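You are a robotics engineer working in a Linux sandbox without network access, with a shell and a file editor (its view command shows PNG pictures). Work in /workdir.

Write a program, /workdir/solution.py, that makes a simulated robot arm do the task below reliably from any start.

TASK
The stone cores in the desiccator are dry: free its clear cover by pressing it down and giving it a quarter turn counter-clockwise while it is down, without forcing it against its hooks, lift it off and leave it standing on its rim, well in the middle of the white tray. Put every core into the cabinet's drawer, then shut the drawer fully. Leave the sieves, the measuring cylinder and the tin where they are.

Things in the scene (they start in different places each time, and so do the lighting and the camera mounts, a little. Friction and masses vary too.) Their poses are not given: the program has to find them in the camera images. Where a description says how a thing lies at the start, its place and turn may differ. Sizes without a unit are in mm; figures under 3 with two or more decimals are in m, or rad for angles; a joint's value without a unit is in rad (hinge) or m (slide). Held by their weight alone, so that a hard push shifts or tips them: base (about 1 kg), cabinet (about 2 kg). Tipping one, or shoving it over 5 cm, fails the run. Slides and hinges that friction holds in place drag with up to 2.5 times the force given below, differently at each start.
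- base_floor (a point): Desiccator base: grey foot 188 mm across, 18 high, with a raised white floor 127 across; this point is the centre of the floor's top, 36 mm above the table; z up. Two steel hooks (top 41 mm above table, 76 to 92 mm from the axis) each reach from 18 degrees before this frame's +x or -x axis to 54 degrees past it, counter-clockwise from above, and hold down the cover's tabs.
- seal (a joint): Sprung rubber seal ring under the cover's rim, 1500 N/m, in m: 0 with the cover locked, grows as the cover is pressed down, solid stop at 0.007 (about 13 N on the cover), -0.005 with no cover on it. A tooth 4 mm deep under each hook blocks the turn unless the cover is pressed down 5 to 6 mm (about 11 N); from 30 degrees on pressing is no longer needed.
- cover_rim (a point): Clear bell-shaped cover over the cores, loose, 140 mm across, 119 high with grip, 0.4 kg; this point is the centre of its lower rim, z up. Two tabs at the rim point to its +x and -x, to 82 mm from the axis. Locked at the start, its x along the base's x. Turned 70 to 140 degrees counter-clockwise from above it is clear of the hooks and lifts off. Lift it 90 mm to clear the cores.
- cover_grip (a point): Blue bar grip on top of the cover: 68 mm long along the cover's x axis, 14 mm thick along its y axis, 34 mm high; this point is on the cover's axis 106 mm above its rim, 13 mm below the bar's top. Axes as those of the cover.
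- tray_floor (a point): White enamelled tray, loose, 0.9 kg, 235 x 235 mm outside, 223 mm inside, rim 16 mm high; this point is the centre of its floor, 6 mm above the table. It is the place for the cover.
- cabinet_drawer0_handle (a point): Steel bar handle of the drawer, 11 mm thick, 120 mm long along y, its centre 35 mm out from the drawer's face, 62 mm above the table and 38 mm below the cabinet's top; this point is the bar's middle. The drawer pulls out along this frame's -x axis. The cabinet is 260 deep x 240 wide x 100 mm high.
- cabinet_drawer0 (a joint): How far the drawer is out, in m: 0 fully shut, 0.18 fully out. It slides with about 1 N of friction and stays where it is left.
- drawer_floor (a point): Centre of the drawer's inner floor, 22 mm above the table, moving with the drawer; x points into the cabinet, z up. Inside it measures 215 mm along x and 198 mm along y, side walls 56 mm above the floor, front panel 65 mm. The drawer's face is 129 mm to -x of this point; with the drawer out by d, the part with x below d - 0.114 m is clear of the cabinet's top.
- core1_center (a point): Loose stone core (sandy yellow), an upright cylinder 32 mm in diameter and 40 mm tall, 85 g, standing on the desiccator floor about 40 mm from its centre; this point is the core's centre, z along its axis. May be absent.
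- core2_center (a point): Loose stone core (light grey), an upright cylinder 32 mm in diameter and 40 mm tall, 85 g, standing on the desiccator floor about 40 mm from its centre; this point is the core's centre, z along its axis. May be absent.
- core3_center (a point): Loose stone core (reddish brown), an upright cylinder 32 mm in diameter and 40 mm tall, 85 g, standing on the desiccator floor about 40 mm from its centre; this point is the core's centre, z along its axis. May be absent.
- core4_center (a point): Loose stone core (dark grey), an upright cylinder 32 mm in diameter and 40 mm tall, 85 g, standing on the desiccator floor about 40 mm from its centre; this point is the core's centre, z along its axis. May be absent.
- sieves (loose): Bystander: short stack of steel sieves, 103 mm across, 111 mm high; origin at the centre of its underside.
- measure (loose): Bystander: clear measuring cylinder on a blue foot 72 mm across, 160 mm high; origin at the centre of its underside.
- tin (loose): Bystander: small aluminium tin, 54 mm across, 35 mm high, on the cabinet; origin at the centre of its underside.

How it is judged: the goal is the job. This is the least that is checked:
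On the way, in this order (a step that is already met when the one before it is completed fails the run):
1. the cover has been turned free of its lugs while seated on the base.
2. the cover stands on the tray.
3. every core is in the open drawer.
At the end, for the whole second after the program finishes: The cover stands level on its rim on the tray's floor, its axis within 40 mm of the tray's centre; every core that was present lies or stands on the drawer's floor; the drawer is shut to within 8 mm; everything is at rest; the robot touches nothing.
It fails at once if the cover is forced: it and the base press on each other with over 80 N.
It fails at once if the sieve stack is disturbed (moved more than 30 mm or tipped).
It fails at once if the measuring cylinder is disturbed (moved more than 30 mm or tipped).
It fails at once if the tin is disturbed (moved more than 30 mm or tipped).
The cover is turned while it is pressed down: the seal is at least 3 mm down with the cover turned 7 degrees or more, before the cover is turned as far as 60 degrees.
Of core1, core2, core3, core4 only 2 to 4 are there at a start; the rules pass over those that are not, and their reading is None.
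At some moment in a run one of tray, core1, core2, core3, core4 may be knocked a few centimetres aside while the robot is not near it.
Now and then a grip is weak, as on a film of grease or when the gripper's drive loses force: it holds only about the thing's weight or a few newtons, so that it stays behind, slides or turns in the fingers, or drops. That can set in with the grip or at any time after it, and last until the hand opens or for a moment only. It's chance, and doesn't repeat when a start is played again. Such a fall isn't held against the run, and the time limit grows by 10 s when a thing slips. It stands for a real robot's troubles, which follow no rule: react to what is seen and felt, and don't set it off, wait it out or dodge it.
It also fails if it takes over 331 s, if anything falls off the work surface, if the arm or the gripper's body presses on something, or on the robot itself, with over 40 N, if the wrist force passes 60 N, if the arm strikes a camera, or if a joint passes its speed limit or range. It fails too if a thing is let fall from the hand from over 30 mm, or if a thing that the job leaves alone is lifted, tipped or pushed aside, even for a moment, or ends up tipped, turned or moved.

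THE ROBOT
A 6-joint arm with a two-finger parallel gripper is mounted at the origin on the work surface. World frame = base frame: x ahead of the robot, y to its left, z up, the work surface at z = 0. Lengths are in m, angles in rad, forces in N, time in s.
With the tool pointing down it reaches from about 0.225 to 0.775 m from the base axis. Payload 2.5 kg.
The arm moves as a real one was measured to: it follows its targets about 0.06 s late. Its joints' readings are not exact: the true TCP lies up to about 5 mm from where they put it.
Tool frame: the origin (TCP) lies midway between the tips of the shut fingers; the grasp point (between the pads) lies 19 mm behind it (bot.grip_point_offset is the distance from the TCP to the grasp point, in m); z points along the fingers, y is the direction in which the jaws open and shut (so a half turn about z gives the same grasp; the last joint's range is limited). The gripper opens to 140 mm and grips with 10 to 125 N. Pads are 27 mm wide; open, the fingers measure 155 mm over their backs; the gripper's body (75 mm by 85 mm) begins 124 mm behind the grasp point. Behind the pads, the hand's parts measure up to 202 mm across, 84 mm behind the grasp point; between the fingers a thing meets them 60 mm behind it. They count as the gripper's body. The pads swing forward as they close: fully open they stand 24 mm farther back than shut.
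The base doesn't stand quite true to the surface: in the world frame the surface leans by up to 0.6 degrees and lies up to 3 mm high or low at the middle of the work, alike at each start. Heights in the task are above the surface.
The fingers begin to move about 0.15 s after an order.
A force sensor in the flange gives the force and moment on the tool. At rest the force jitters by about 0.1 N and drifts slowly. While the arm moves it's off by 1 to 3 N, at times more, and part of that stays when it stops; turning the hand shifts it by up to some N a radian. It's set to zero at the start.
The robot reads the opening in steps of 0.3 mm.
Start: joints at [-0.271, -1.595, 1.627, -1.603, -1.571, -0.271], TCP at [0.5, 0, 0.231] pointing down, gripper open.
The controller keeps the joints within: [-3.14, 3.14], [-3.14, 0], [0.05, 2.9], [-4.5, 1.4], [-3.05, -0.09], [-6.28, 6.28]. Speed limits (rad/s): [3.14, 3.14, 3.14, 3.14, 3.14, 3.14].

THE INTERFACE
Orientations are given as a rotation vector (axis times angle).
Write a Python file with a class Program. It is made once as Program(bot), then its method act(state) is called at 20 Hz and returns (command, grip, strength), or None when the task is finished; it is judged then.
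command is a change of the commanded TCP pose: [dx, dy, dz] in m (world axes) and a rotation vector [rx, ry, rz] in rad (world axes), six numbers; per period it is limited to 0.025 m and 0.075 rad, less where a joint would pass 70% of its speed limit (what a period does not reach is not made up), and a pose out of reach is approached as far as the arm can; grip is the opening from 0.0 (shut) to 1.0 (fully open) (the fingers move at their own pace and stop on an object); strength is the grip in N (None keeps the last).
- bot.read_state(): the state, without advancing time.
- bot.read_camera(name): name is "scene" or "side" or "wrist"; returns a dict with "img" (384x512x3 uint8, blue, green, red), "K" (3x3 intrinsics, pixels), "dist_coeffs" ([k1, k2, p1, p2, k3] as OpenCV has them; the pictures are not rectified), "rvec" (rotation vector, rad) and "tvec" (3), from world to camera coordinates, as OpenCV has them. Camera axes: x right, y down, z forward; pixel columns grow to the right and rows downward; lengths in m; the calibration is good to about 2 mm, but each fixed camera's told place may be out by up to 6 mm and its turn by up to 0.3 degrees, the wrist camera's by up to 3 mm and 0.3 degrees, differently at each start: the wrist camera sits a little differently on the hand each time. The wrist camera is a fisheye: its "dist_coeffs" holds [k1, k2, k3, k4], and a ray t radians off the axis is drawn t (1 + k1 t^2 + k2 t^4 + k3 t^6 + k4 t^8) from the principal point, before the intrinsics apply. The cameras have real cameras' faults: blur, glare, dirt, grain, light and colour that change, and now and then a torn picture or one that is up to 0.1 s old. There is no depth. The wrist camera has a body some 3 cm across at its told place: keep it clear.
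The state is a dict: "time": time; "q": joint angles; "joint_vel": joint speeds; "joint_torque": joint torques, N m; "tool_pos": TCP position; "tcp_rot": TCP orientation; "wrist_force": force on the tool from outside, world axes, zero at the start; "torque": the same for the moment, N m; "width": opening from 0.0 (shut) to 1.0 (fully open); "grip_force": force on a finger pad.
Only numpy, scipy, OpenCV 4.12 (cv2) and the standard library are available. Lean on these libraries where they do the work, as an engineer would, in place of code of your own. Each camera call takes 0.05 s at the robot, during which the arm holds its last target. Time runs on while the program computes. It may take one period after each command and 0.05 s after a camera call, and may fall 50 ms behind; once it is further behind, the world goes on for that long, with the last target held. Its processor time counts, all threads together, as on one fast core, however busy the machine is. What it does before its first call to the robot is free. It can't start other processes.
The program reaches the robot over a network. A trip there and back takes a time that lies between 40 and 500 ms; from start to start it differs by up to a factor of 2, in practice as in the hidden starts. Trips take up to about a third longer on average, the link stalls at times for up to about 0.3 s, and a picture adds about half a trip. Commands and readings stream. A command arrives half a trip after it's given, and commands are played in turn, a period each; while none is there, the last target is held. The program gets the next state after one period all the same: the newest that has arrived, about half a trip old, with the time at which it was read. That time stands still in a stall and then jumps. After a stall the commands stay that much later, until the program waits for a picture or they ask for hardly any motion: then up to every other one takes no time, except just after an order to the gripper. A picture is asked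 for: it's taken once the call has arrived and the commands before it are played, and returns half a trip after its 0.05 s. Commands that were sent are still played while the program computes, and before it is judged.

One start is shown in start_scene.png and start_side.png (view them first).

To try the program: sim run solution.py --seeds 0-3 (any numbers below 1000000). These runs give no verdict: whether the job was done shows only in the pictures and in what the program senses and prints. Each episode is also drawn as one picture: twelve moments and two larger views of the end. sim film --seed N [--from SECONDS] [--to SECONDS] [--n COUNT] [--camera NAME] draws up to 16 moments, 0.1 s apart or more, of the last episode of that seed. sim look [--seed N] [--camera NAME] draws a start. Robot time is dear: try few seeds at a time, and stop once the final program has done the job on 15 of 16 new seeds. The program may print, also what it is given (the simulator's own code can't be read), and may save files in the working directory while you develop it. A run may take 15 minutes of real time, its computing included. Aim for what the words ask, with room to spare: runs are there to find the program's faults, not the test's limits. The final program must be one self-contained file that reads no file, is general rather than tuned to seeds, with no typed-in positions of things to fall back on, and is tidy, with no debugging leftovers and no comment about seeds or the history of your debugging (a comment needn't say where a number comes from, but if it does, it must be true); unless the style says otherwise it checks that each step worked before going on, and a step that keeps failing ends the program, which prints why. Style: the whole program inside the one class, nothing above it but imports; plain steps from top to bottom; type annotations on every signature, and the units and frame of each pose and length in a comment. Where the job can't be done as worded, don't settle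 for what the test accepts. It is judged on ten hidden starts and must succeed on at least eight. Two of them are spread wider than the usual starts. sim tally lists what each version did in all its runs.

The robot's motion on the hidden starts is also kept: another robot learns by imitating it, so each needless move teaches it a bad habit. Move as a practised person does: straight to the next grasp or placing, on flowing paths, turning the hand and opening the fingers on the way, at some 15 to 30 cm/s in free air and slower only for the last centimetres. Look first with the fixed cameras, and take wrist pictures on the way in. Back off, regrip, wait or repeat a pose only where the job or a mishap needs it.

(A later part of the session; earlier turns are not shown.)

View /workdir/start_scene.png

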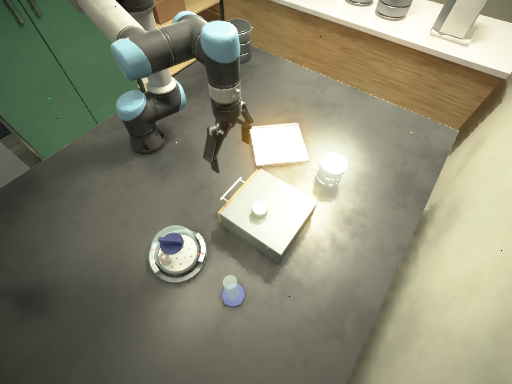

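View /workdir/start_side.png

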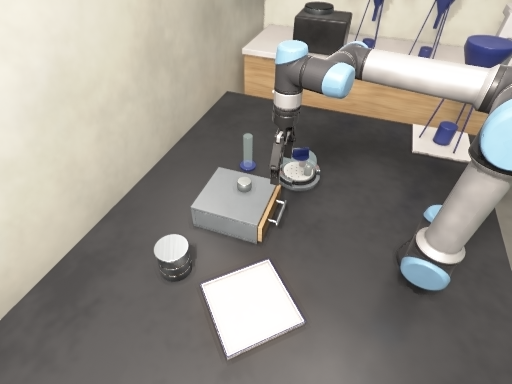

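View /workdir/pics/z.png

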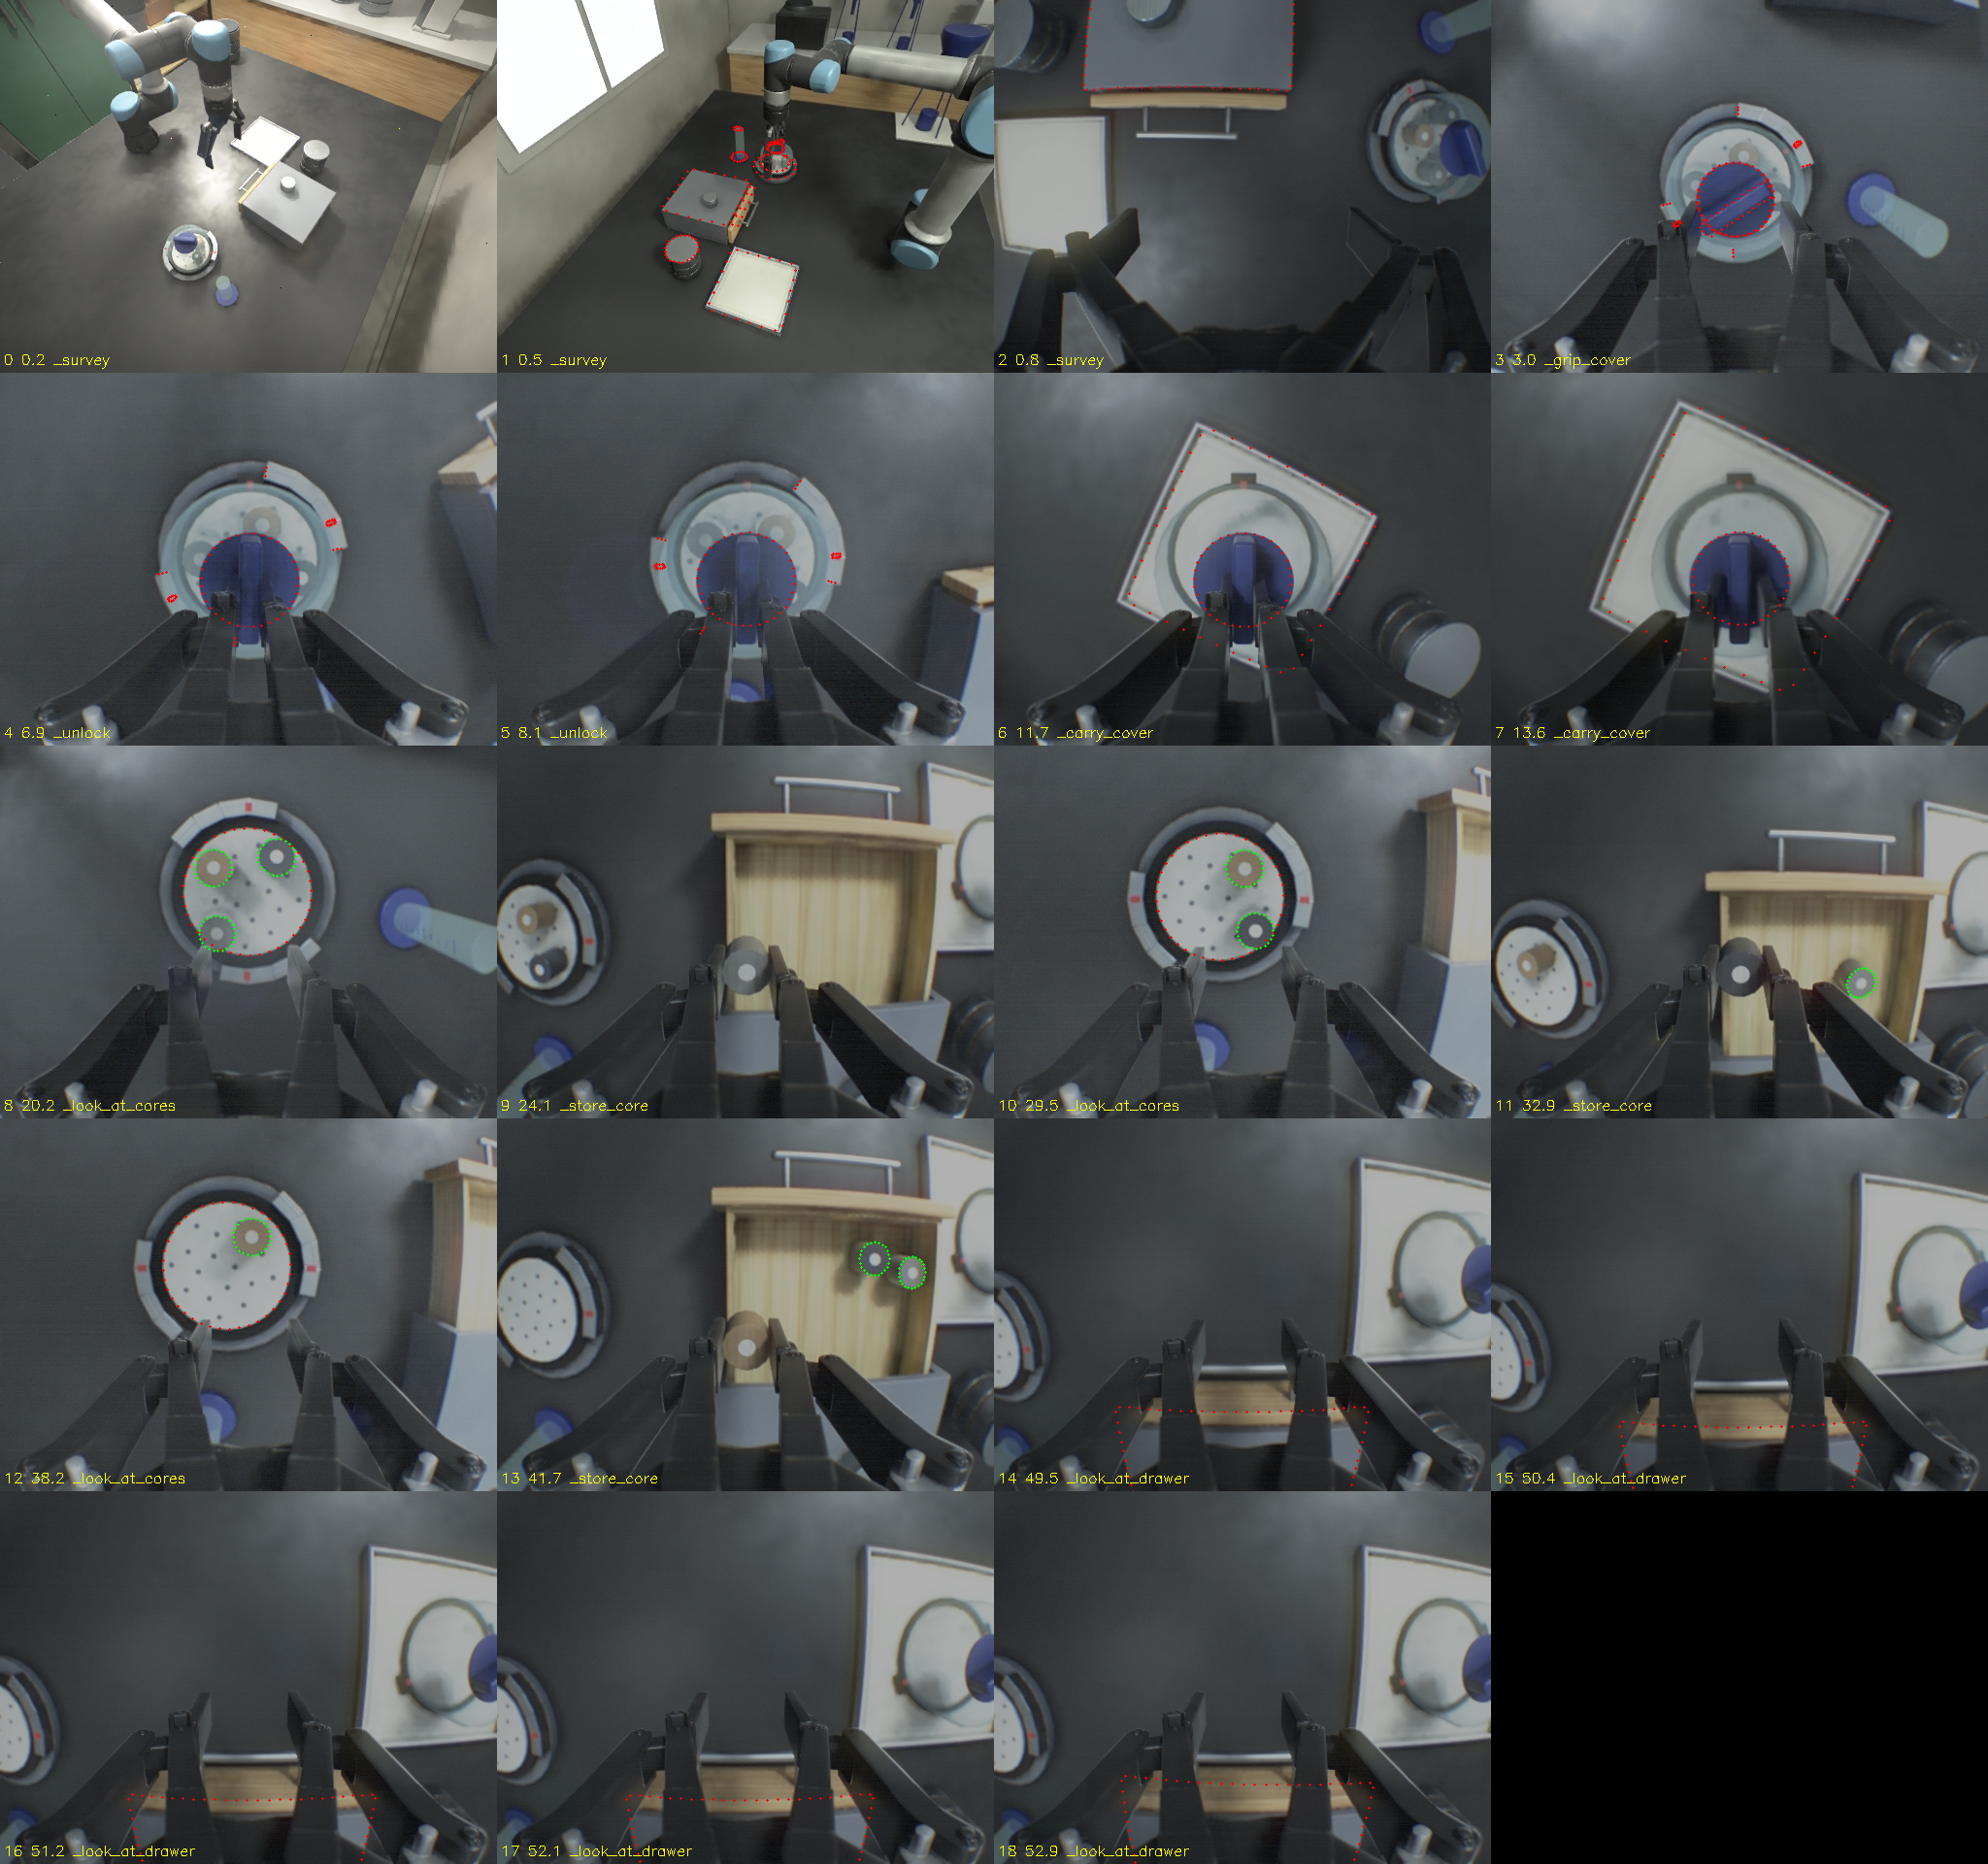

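```bash
cd /workdir; python3 rep.py 1 x 4.2 6.6 | tail -n +4;  python3 rep.py 2 x 3.9 5.9 | tail -n +4; python3 rep.py 1 x 46.8 48.8 | tail -n +4 | awk 'NR%2'
```

```text
rip_cover/unlock/press 4.22 [ 543.5 -274.   113.8] 76 [ 543.5 -274.   118.8] [ 1.2  5.5 -0.3] [0.3 0.1 0.3] 55.9 0.0
rip_cover/unlock/press 4.28 [ 543.5 -274.   112.8] 76 [ 543.5 -274.   117.7] [ 1.7  6.2 -0. ] [0.3 0.  0.4] 55.9 0.0
rip_cover/unlock/press 4.33 [ 543.5 -274.   111.8] 76 [ 543.5 -274.   116.6] [1.  6.3 0.1] [0.4 0.2 0.5] 55.9 0.0
rip_cover/unlock/press 4.38 [ 543.5 -274.   110.8] 76 [ 543.5 -274.   115.6] [1.2 6.3 0.1] [0.2 0.  0.5] 55.9 0.0
rip_cover/unlock/press 4.42 [ 543.5 -274.   109.8] 76 [ 543.5 -274.   114.8] [ 1.   5.2 -0.1] [0.2 0.1 0.3] 55.9 0.0
rip_cover/unlock/press 4.47 [ 543.5 -274.   109.3] 76 [ 543.5 -274.   114.3] [ 1.1  5.7 -0.3] [0.3 0.1 0.4] 55.9 0.0
rip_cover/unlock/press 4.53 [ 543.5 -274.   108.4] 76 [ 543.5 -274.   113.4] [ 2.2  5.9 -0.3] [0.1 0.1 0.3] 55.9 0.0
rip_cover/unlock/press 4.58 [ 543.5 -274.   107.4] 76 [ 543.5 -274.   112.4] [2.5 5.9 0.4] [ 0.2 -0.1  0.2] 55.9 0.0
rip_cover/unlock/press 4.62 [ 543.5 -274.   106.6] 76 [ 543.5 -274.   111.6] [1.4 5.6 0.5] [0.3 0.1 0.3] 55.9 0.0
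rip_cover/unlock/press 4.67 [ 543.5 -274.   105.6] 76 [ 543.5 -274.   110.4] [1.5 5.4 0. ] [ 0.3 -0.1  0.2] 55.9 0.0
rip_cover/unlock/press 4.72 [ 543.5 -274.   104.6] 76 [ 543.5 -274.   109.6] [1.6 6.1 0.1] [0.3 0.1 0.3] 55.9 0.0
rip_cover/unlock/press 4.76 [ 543.5 -274.   104.2] 76 [ 543.5 -274.   109.2] [1.9 5.9 0.7] [ 0.4 -0.1  0.2] 55.9 0.0
rip_cover/unlock/press 4.83 [ 543.5 -274.   103.2] 76 [ 543.5 -274.   108.1] [1.2 6.8 3.6] [1.  3.6 0.2] 55.9 1.7
rip_cover/unlock/press 4.88 [ 543.5 -274.   103.2] 76 [ 543.5 -274.1  107.3] [1.2 6.6 5.4] [3.  4.6 0.1] 55.9 2.1
rip_cover/unlock/press 4.92 [ 543.5 -274.   103. ] 76 [ 543.5 -274.1  106.6] [0.2 6.7 5.5] [3.8 6.3 0.1] 55.9 2.6
rip_cover/unlock/press 4.97 [ 543.5 -274.   102.9] 76 [ 543.6 -274.1  105.6] [0.  6.3 7.1] [4.9 7.7 0. ] 55.9 3.3
rip_cover/unlock/press 5.03 [ 543.5 -274.   102.9] 76 [ 543.6 -274.1  105. ] [-0.1  6.8  8. ] [5.4 8.5 0.1] 55.9 3.8
tray/grip_cover/unlock 5.08 [ 543.5 -274.   102.9] 76 [ 543.6 -274.1  104.3] [-0.9  7.5  9. ] [ 6.8 10.6  0. ] 55.9 4.3
tray/grip_cover/unlock 5.12 [ 543.5 -274.   102.9] 76 [ 543.6 -274.1  103.9] [-0.2  7.6  9.8] [ 6.5 10.1  0.1] 55.9 4.5
tray/grip_cover/unlock 5.17 [ 543.5 -274.   103.5] 80 [ 543.6 -274.1  103.7] [-0.7  8.  10.5] [ 7.5 11.2 -0.1] 55.9 4.7
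tray/grip_cover/unlock 5.21 [ 543.5 -274.   104.2] 83 [ 543.6 -274.1  103.6] [-0.4  8.  10.6] [ 7.3 11.5  0.1] 55.9 4.7
tray/grip_cover/unlock 5.28 [ 543.5 -274.   104.9] 87 [ 543.6 -274.1  103.6] [-0.3  8.4 10.9] [ 7.7 11.7  0. ] 55.9 4.8
tray/grip_cover/unlock 5.33 [ 543.5 -274.   104.9] 91 [ 543.6 -274.1  103.6] [-0.8  8.1 10.9] [ 7.6 11.7  0. ] 55.9 4.8
tray/grip_cover/unlock 5.38 [ 543.5 -274.   104.9] 95 [ 543.6 -274.1  103.6] [-0.8  8.2 10. ] [ 8.3 11.3 -0.4] 55.9 4.8
tray/grip_cover/unlock 5.42 [ 543.5 -274.   106.3] 98 [ 543.4 -273.8  103.7] [-4.6 10.  10.7] [21.5 25.2 -1.6] 52.1 5.7
tray/grip_cover/unlock 5.47 [ 543.5 -274.   107.8] 102 [ 543.5 -274.3  104.5] [-4.   3.   9.2] [-8.2 19.6 -5.6] 40.8 23.7
tray/grip_cover/unlock 5.53 [ 543.5 -274.   109.2] 106 [ 543.7 -274.8  105.4] [ 3.   3.6 10.9] [-8.5  1.5 -6.1] 29.0 34.9
tray/grip_cover/unlock 5.57 [ 543.5 -274.   109.2] 110 [ 544.1 -274.8  105.9] [ 5.7  5.8 10.4] [-2.8 -6.7 -6.5] 19.2 48.9
tray/grip_cover/unlock 5.62 [ 543.5 -274.   109.2] 113 [ 544.1 -274.4  106. ] [-0.6  8.9  9.8] [ 3.8  3.1 10.7] 12.1 58.8
tray/grip_cover/unlock 5.67 [ 543.5 -274.   109.2] 117 [ 543.9 -274.4  106.3] [1.8 6.4 8.3] [-0.1 -1.1 -6.3] 12.1 63.1
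tray/grip_cover/unlock 5.72 [ 543.5 -274.   109.2] 121 [ 544.  -274.4  107.7] [1.5 7.9 6.7] [-0.7 -2.3 -4.8] 12.1 60.7
tray/grip_cover/unlock 5.78 [ 543.5 -274.   109.2] 124 [ 543.9 -274.4  109. ] [1.  8.4 4.8] [-0.9 -1.9 -3.9] 12.1 59.6
tray/grip_cover/unlock 5.83 [ 543.5 -274.   109.2] 128 [ 543.9 -274.3  109.8] [1.  8.  4.4] [-0.7 -3.2 -3.8] 12.1 59.2
tray/grip_cover/unlock 5.88 [ 543.5 -274.   109.2] 132 [ 544.  -274.3  109.9] [2.1 8.9 4.1] [ 1.5 -7.5 -3.9] 12.1 59.2
tray/grip_cover/unlock 5.92 [ 543.5 -274.   109.2] 136 [ 544.1 -274.2  109.9] [ 1.8 10.   3.8] [  3.2 -10.1  -3.8] 12.1 59.2
tray/grip_cover/unlock 5.97 [ 543.5 -274.   109.2] 139 [ 544.1 -274.1  109.8] [0.6 9.4 3.9] [ 4.  -9.1 -3.8] 12.1 59.2
tray/grip_cover/unlock 6.03 [ 543.5 -274.   109.2] 143 [ 544.1 -274.   109.8] [2.4 9.1 4.3] [ 3.5 -7.9 -4.2] 12.1 59.3
tray/grip_cover/unlock 6.08 [ 543.5 -274.   109.2] 145 [ 544.  -274.1  109.8] [1.7 8.6 5.8] [ 3.4 -7.1 -4.3] 12.1 59.4
tray/grip_cover/unlock 6.12 [ 543.5 -274.   109.2] 145 [ 544.  -274.1  109.8] [ 0.7 10.1  4.2] [ 3.2 -6.7 -4.3] 12.1 59.5
tray/grip_cover/unlock 6.17 [ 543.5 -274.   109.2] 145 [ 544.  -274.1  109.8] [0.5 8.9 4.6] [ 3.8 -6.5 -4.3] 12.1 59.5
tray/grip_cover/unlock 6.22 [ 543.5 -274.   109.2] 145 [ 544.  -274.   109.8] [-0.2 11.3  4.8] [ 4.4 -6.6 -4.4] 12.1 59.6
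tray/grip_cover/unlock 6.27 [ 543.5 -274.   109.2] 145 [ 544.  -274.   109.8] [-0.8 10.3  5. ] [ 4.6 -6.4 -4.3] 12.1 59.6
tray/grip_cover/unlock 6.33 [ 543.5 -274.   109.2] 145 [ 544.  -274.   109.8] [-1.3 10.2  3.7] [ 4.7 -5.6 -4.1] 12.1 59.6
tray/grip_cover/unlock 6.36 [ 543.5 -274.   109.2] 145 [ 544.  -274.   109.7] [-1.2 10.1  4. ] [ 4.1 -4.9 -4.3] 12.1 59.6
tray/grip_cover/unlock 6.42 [ 543.5 -274.   109.2] 145 [ 544.  -274.   109.7] [-0.9 10.2  4.7] [ 4.5 -5.3 -4.4] 12.1 59.7
cover/unlock/look/hold 6.47 [ 543.5 -274.   109.2] 145 [ 544.  -274.   109.7] [-0.7 10.   4.6] [ 4.4 -5.2 -4.4] 12.1 59.6
cover/unlock/look/hold 6.53 [ 543.5 -274.   109.2] 145 [ 544.  -274.   109.7] [-0.8  9.6  4.4] [ 4.5 -5.3 -4.6] 12.1 59.7
grip_cover/unlock/move 6.57 [ 543.5 -274.   109.2] 145 [ 544.  -274.   109.7] [-0.8 10.1  4.4] [ 4.5 -5.2 -4.5] 12.1 59.8
rip_cover/unlock/press 3.93 [481.5 396.  114. ] 17 [481.5 396.  118.5] [0.4 0.4 1. ] [-0.1 -0.1  0.1] 55.9 0.0
rip_cover/unlock/press 3.98 [481.5 396.  113. ] 17 [481.5 396.  117.5] [0.6 0.5 0.3] [ 0.1 -0.2  0.1] 55.9 0.0
rip_cover/unlock/press 4.03 [481.5 396.  112. ] 17 [481.5 396.  116.5] [ 1.2 -0.5 -0.3] [ 0.1 -0.1  0.2] 55.9 0.0
rip_cover/unlock/press 4.08 [481.5 396.  111. ] 17 [481.5 396.  115.5] [ 1.1 -0.6  0.5] [-0.  -0.   0.2] 55.9 0.0
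rip_cover/unlock/press 4.13 [481.5 396.  110. ] 17 [481.5 396.  114.4] [ 0.2 -0.4  0.8] [-0.  -0.1  0.1] 55.9 0.0
rip_cover/unlock/press 4.17 [481.5 396.  109. ] 17 [481.5 396.  113.6] [-0.6 -0.3  0.8] [-0.  -0.1  0.1] 55.9 0.0
rip_cover/unlock/press 4.23 [481.5 396.  108.2] 17 [481.5 396.  112.5] [-1.  -0.1  5.2] [-1.4  1.6 -0. ] 55.9 2.2
rip_cover/unlock/press 4.28 [481.5 396.  108.1] 17 [481.6 396.  111.7] [-0.3 -0.4  6. ] [-3.3  4.4  0. ] 55.9 2.5
rip_cover/unlock/press 4.33 [481.5 396.  108. ] 17 [481.6 396.  110.9] [-0.1 -1.   6.6] [-3.9  5.7  0.2] 55.9 3.1
rip_cover/unlock/press 4.38 [481.5 396.  107.9] 17 [481.7 396.1 110. ] [-0.9 -1.3  8.3] [-4.8  6.8  0.2] 55.9 3.8
rip_cover/unlock/press 4.43 [481.5 396.  107.8] 17 [481.7 396.1 109.2] [-1.3 -0.8  9.2] [-5.2  7.4  0.2] 55.9 4.3
tray/grip_cover/unlock 4.48 [481.5 396.  107.8] 17 [481.7 396.1 108.8] [-1.5 -0.7  9.9] [-5.4  7.9  0.2] 55.9 4.5
tray/grip_cover/unlock 4.53 [481.5 396.  107.8] 17 [481.7 396.1 108.7] [-1.8 -0.6 10.3] [-6.2  8.7  0.2] 55.9 4.6
tray/grip_cover/unlock 4.58 [481.5 396.  108.4] 21 [481.7 396.1 108.7] [-1.8 -0.7 10.7] [-6.5  9.1  0.1] 55.9 4.7
tray/grip_cover/unlock 4.63 [481.5 396.  109.1] 24 [481.7 396.1 108.6] [-1.7 -0.9 10.4] [-6.5  9.1  0.3] 55.9 4.7
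tray/grip_cover/unlock 4.68 [481.5 396.  109.8] 28 [481.7 396.1 108.6] [-1.7 -1.1 10.5] [-6.4  9.1  0.1] 55.9 4.7
tray/grip_cover/unlock 4.73 [481.5 396.  109.8] 32 [481.7 396.1 108.6] [-1.1 -1.  10.9] [-6.6  9.  -2. ] 55.9 4.7
tray/grip_cover/unlock 4.78 [481.5 396.  109.8] 36 [481.7 396.2 108.9] [ 0.5 10.1  7.4] [31.3  7.7 -1.5] 52.1 6.6
tray/grip_cover/unlock 4.83 [481.5 396.  111.2] 39 [482.2 396.4 109.9] [2.  0.6 9.5] [-1.8 -4.4 -4.7] 38.6 19.9
tray/grip_cover/unlock 4.88 [481.5 396.  112.7] 43 [482.3 396.3 110.6] [ 2.5 -0.2 10.8] [ 0.6 -2.7 -4.9] 26.6 29.3
tray/grip_cover/unlock 4.93 [481.5 396.  114.1] 47 [482.3 396.3 110.9] [-0.6  0.7  9.2] [ 0.6 -1.7 -5.3] 14.5 49.3
tray/grip_cover/unlock 4.98 [481.5 396.  114.1] 51 [482.1 396.3 110.9] [ 0.4 -0.1  7.1] [-0.8 -1.1 -6.3] 12.1 64.6
tray/grip_cover/unlock 5.03 [481.5 396.  114.1] 54 [482.1 396.2 111.6] [-0.7  0.8  6.6] [ 0.1 -1.6 -4.1] 12.1 64.5
tray/grip_cover/unlock 5.08 [481.5 396.  114.1] 58 [482.  396.2 112.9] [1.1 0.9 4.8] [ 0.2 -1.7 -3.2] 12.1 64.2
tray/grip_cover/unlock 5.12 [481.5 396.  114.1] 62 [482.  396.2 114. ] [ 0.4 -0.3  4.6] [ 0.1 -1.7 -2.9] 12.1 63.7
tray/grip_cover/unlock 5.18 [481.5 396.  114.1] 65 [482.  396.2 114.8] [0.2 0.8 3.3] [ 0.6 -2.  -2.6] 12.1 63.3
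tray/grip_cover/unlock 5.23 [481.5 396.  114.1] 69 [482.  396.2 114.8] [0.5 2.2 3.6] [ 2.2 -2.8 -2.7] 12.1 63.3
tray/grip_cover/unlock 5.28 [481.5 396.  114.1] 73 [481.9 396.2 114.8] [0.4 2.6 4.3] [ 3.1 -2.9 -2.6] 12.1 63.2
tray/grip_cover/unlock 5.33 [481.5 396.  114.1] 77 [481.9 396.3 114.7] [0.1 2.6 3.4] [ 3.6 -2.6 -2.5] 12.1 63.2
tray/grip_cover/unlock 5.38 [481.5 396.  114.1] 80 [481.9 396.3 114.7] [-0.4  3.4  2.8] [ 3.9 -2.1 -2.6] 12.1 63.0
tray/grip_cover/unlock 5.42 [481.5 396.  114.1] 84 [481.8 396.3 114.7] [-0.5  4.2  4.3] [ 4.  -1.8 -2.4] 12.1 63.0
tray/grip_cover/unlock 5.48 [481.5 396.  114.1] 86 [481.8 396.3 114.7] [-1.2  3.9  4.1] [ 4.2 -1.4 -2.4] 12.1 63.0
tray/grip_cover/unlock 5.53 [481.5 396.  114.1] 86 [481.8 396.3 114.7] [-1.8  3.5  4.5] [ 4.5 -1.3 -2.5] 12.1 62.7
tray/grip_cover/unlock 5.58 [481.5 396.  114.1] 86 [481.8 396.3 114.7] [-2.5  4.9  4.9] [ 4.9 -1.1 -2.5] 12.1 62.5
tray/grip_cover/unlock 5.63 [481.5 396.  114.1] 86 [481.8 396.3 114.7] [-1.1  3.6  4.6] [ 5.2 -1.3 -2.3] 12.1 62.3
tray/grip_cover/unlock 5.68 [481.5 396.  114.1] 86 [481.8 396.4 114.7] [-0.1  2.9  4.1] [ 5.2 -1.1 -2. ] 12.1 62.2
tray/grip_cover/unlock 5.73 [481.5 396.  114.1] 86 [481.8 396.4 114.7] [-0.4  2.8  4.9] [ 5.2 -1.1 -2.4] 12.1 62.1
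tray/grip_cover/unlock 5.78 [481.5 396.  114.1] 86 [481.8 396.4 114.7] [-0.6  2.9  4.9] [ 5.2 -1.1 -2.4] 12.1 62.1
tray/grip_cover/unlock 5.83 [481.5 396.  114.1] 86 [481.8 396.4 114.7] [-0.8  3.1  5.2] [ 5.2 -1.2 -2.7] 12.1 62.1
cover/unlock/look/hold 5.88 [481.5 396.  114.1] 86 [481.8 396.4 114.7] [-0.6  3.   5. ] [ 5.2 -1.1 -2.7] 12.1 62.1
shut_drawer/move 46.83 [530.6  73.1  51.3] 178 [517.6  73.9  51.3] [-6.2  9.3  1.3] [ 5.2  6.3 -0.4] 54.0 1.1
shut_drawer/feel 46.93 [530.6  73.1  51.3] 178 [526.4  73.4  51.2] [-7.1  9.8  2.5] [ 4.6  5.1 -0.5] 54.0 1.0
shut_drawer/feel 47.03 [531.8  73.1  51.3] 178 [529.9  73.3  51.3] [-7.2  8.9  2.5] [ 4.   5.8 -0.3] 54.0 1.0
shut_drawer/feel 47.13 [532.9  73.   51.3] 178 [530.4  73.3  51.3] [-7.8  8.6  2.2] [ 3.5  6.6 -0.4] 54.0 1.0
shut_drawer/feel 47.22 [533.   73.   51.3] 178 [530.5  73.3  51.3] [-8.4  8.5  2.2] [ 3.3  8.  -0.3] 54.0 1.2
shut_drawer/feel 47.33 [534.3  73.   51.3] 178 [531.9  73.2  51.3] [-7.9  8.4  1.9] [ 3.4  6.9 -0.4] 54.0 1.1
shut_drawer/feel 47.43 [535.2  72.9  51.3] 178 [532.7  73.2  51.3] [-7.6  7.9  2. ] [ 3.7  6.4 -0.3] 54.0 1.0
shut_drawer/feel 47.53 [535.6  72.9  51.3] 178 [533.1  73.2  51.3] [-7.9  8.1  2.5] [ 3.3  7.6 -0.2] 54.0 1.1
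shut_drawer/feel 47.63 [536.8  72.9  51.3] 178 [534.3  73.1  51.3] [-7.3  7.8  1.7] [ 3.6  6.6 -0.4] 54.0 1.0
shut_drawer/feel 47.73 [537.6  72.8  51.3] 178 [535.1  73.1  51.3] [-6.9  8.6  2.2] [ 3.7  6.5 -0.4] 54.0 1.0
shut_drawer/feel 47.83 [538.2  72.8  51.3] 178 [535.7  73.1  51.3] [-7.1  8.7  2.8] [ 3.5  7.3 -0.4] 54.0 1.1
shut_drawer/feel 47.93 [539.3  72.8  51.3] 178 [536.8  73.   51.3] [-6.4  8.6  2.2] [ 3.8  6.8 -0.5] 54.0 1.0
shut_drawer/feel 48.03 [540.   72.7  51.3] 178 [537.5  73.   51.3] [-6.8  8.8  2.9] [ 3.9  6.8 -0.5] 54.0 1.0
shut_drawer/feel 48.13 [540.7  72.7  51.3] 178 [538.2  72.9  51.3] [-6.7  8.4  2.3] [ 3.7  7.1 -0.5] 54.0 1.1
shut_drawer/feel 48.23 [541.7  72.7  51.3] 178 [539.2  72.9  51.3] [-6.5  8.8  2.4] [ 3.8  6.7 -0.4] 54.0 1.0
er/look_at_drawer/move 48.33 [539.4  72.7  51.5] 178 [539.6  72.9  51.2] [-11.9   8.8   6.3] [ 4.1 23.3 -0.3] 54.0 3.6
er/look_at_drawer/move 48.42 [537.8  72.8  55.3] 178 [539.9  72.9  51.2] [-15.9   8.7   8.9] [ 3.7 35.1 -0. ] 54.0 5.4
er/look_at_drawer/move 48.52 [532.4  73.   67.7] 178 [540.4  72.8  51.3] [-5.5  8.2  2.9] [ 3.   6.2 -0.4] 54.0 1.1
er/look_at_drawer/move 48.63 [523.3  73.4  88.5] 178 [539.1  72.8  52. ] [-6.1  7.9 -0.4] [ 0.5 -0.2 -1. ] 54.0 0.0
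er/look_at_drawer/move 48.73 [513.8  73.8 110.1] 178 [536.6  72.9  57.1] [-4.9  7.  -1.5] [ 0.4 -0.8 -1. ] 54.0 0.0
```

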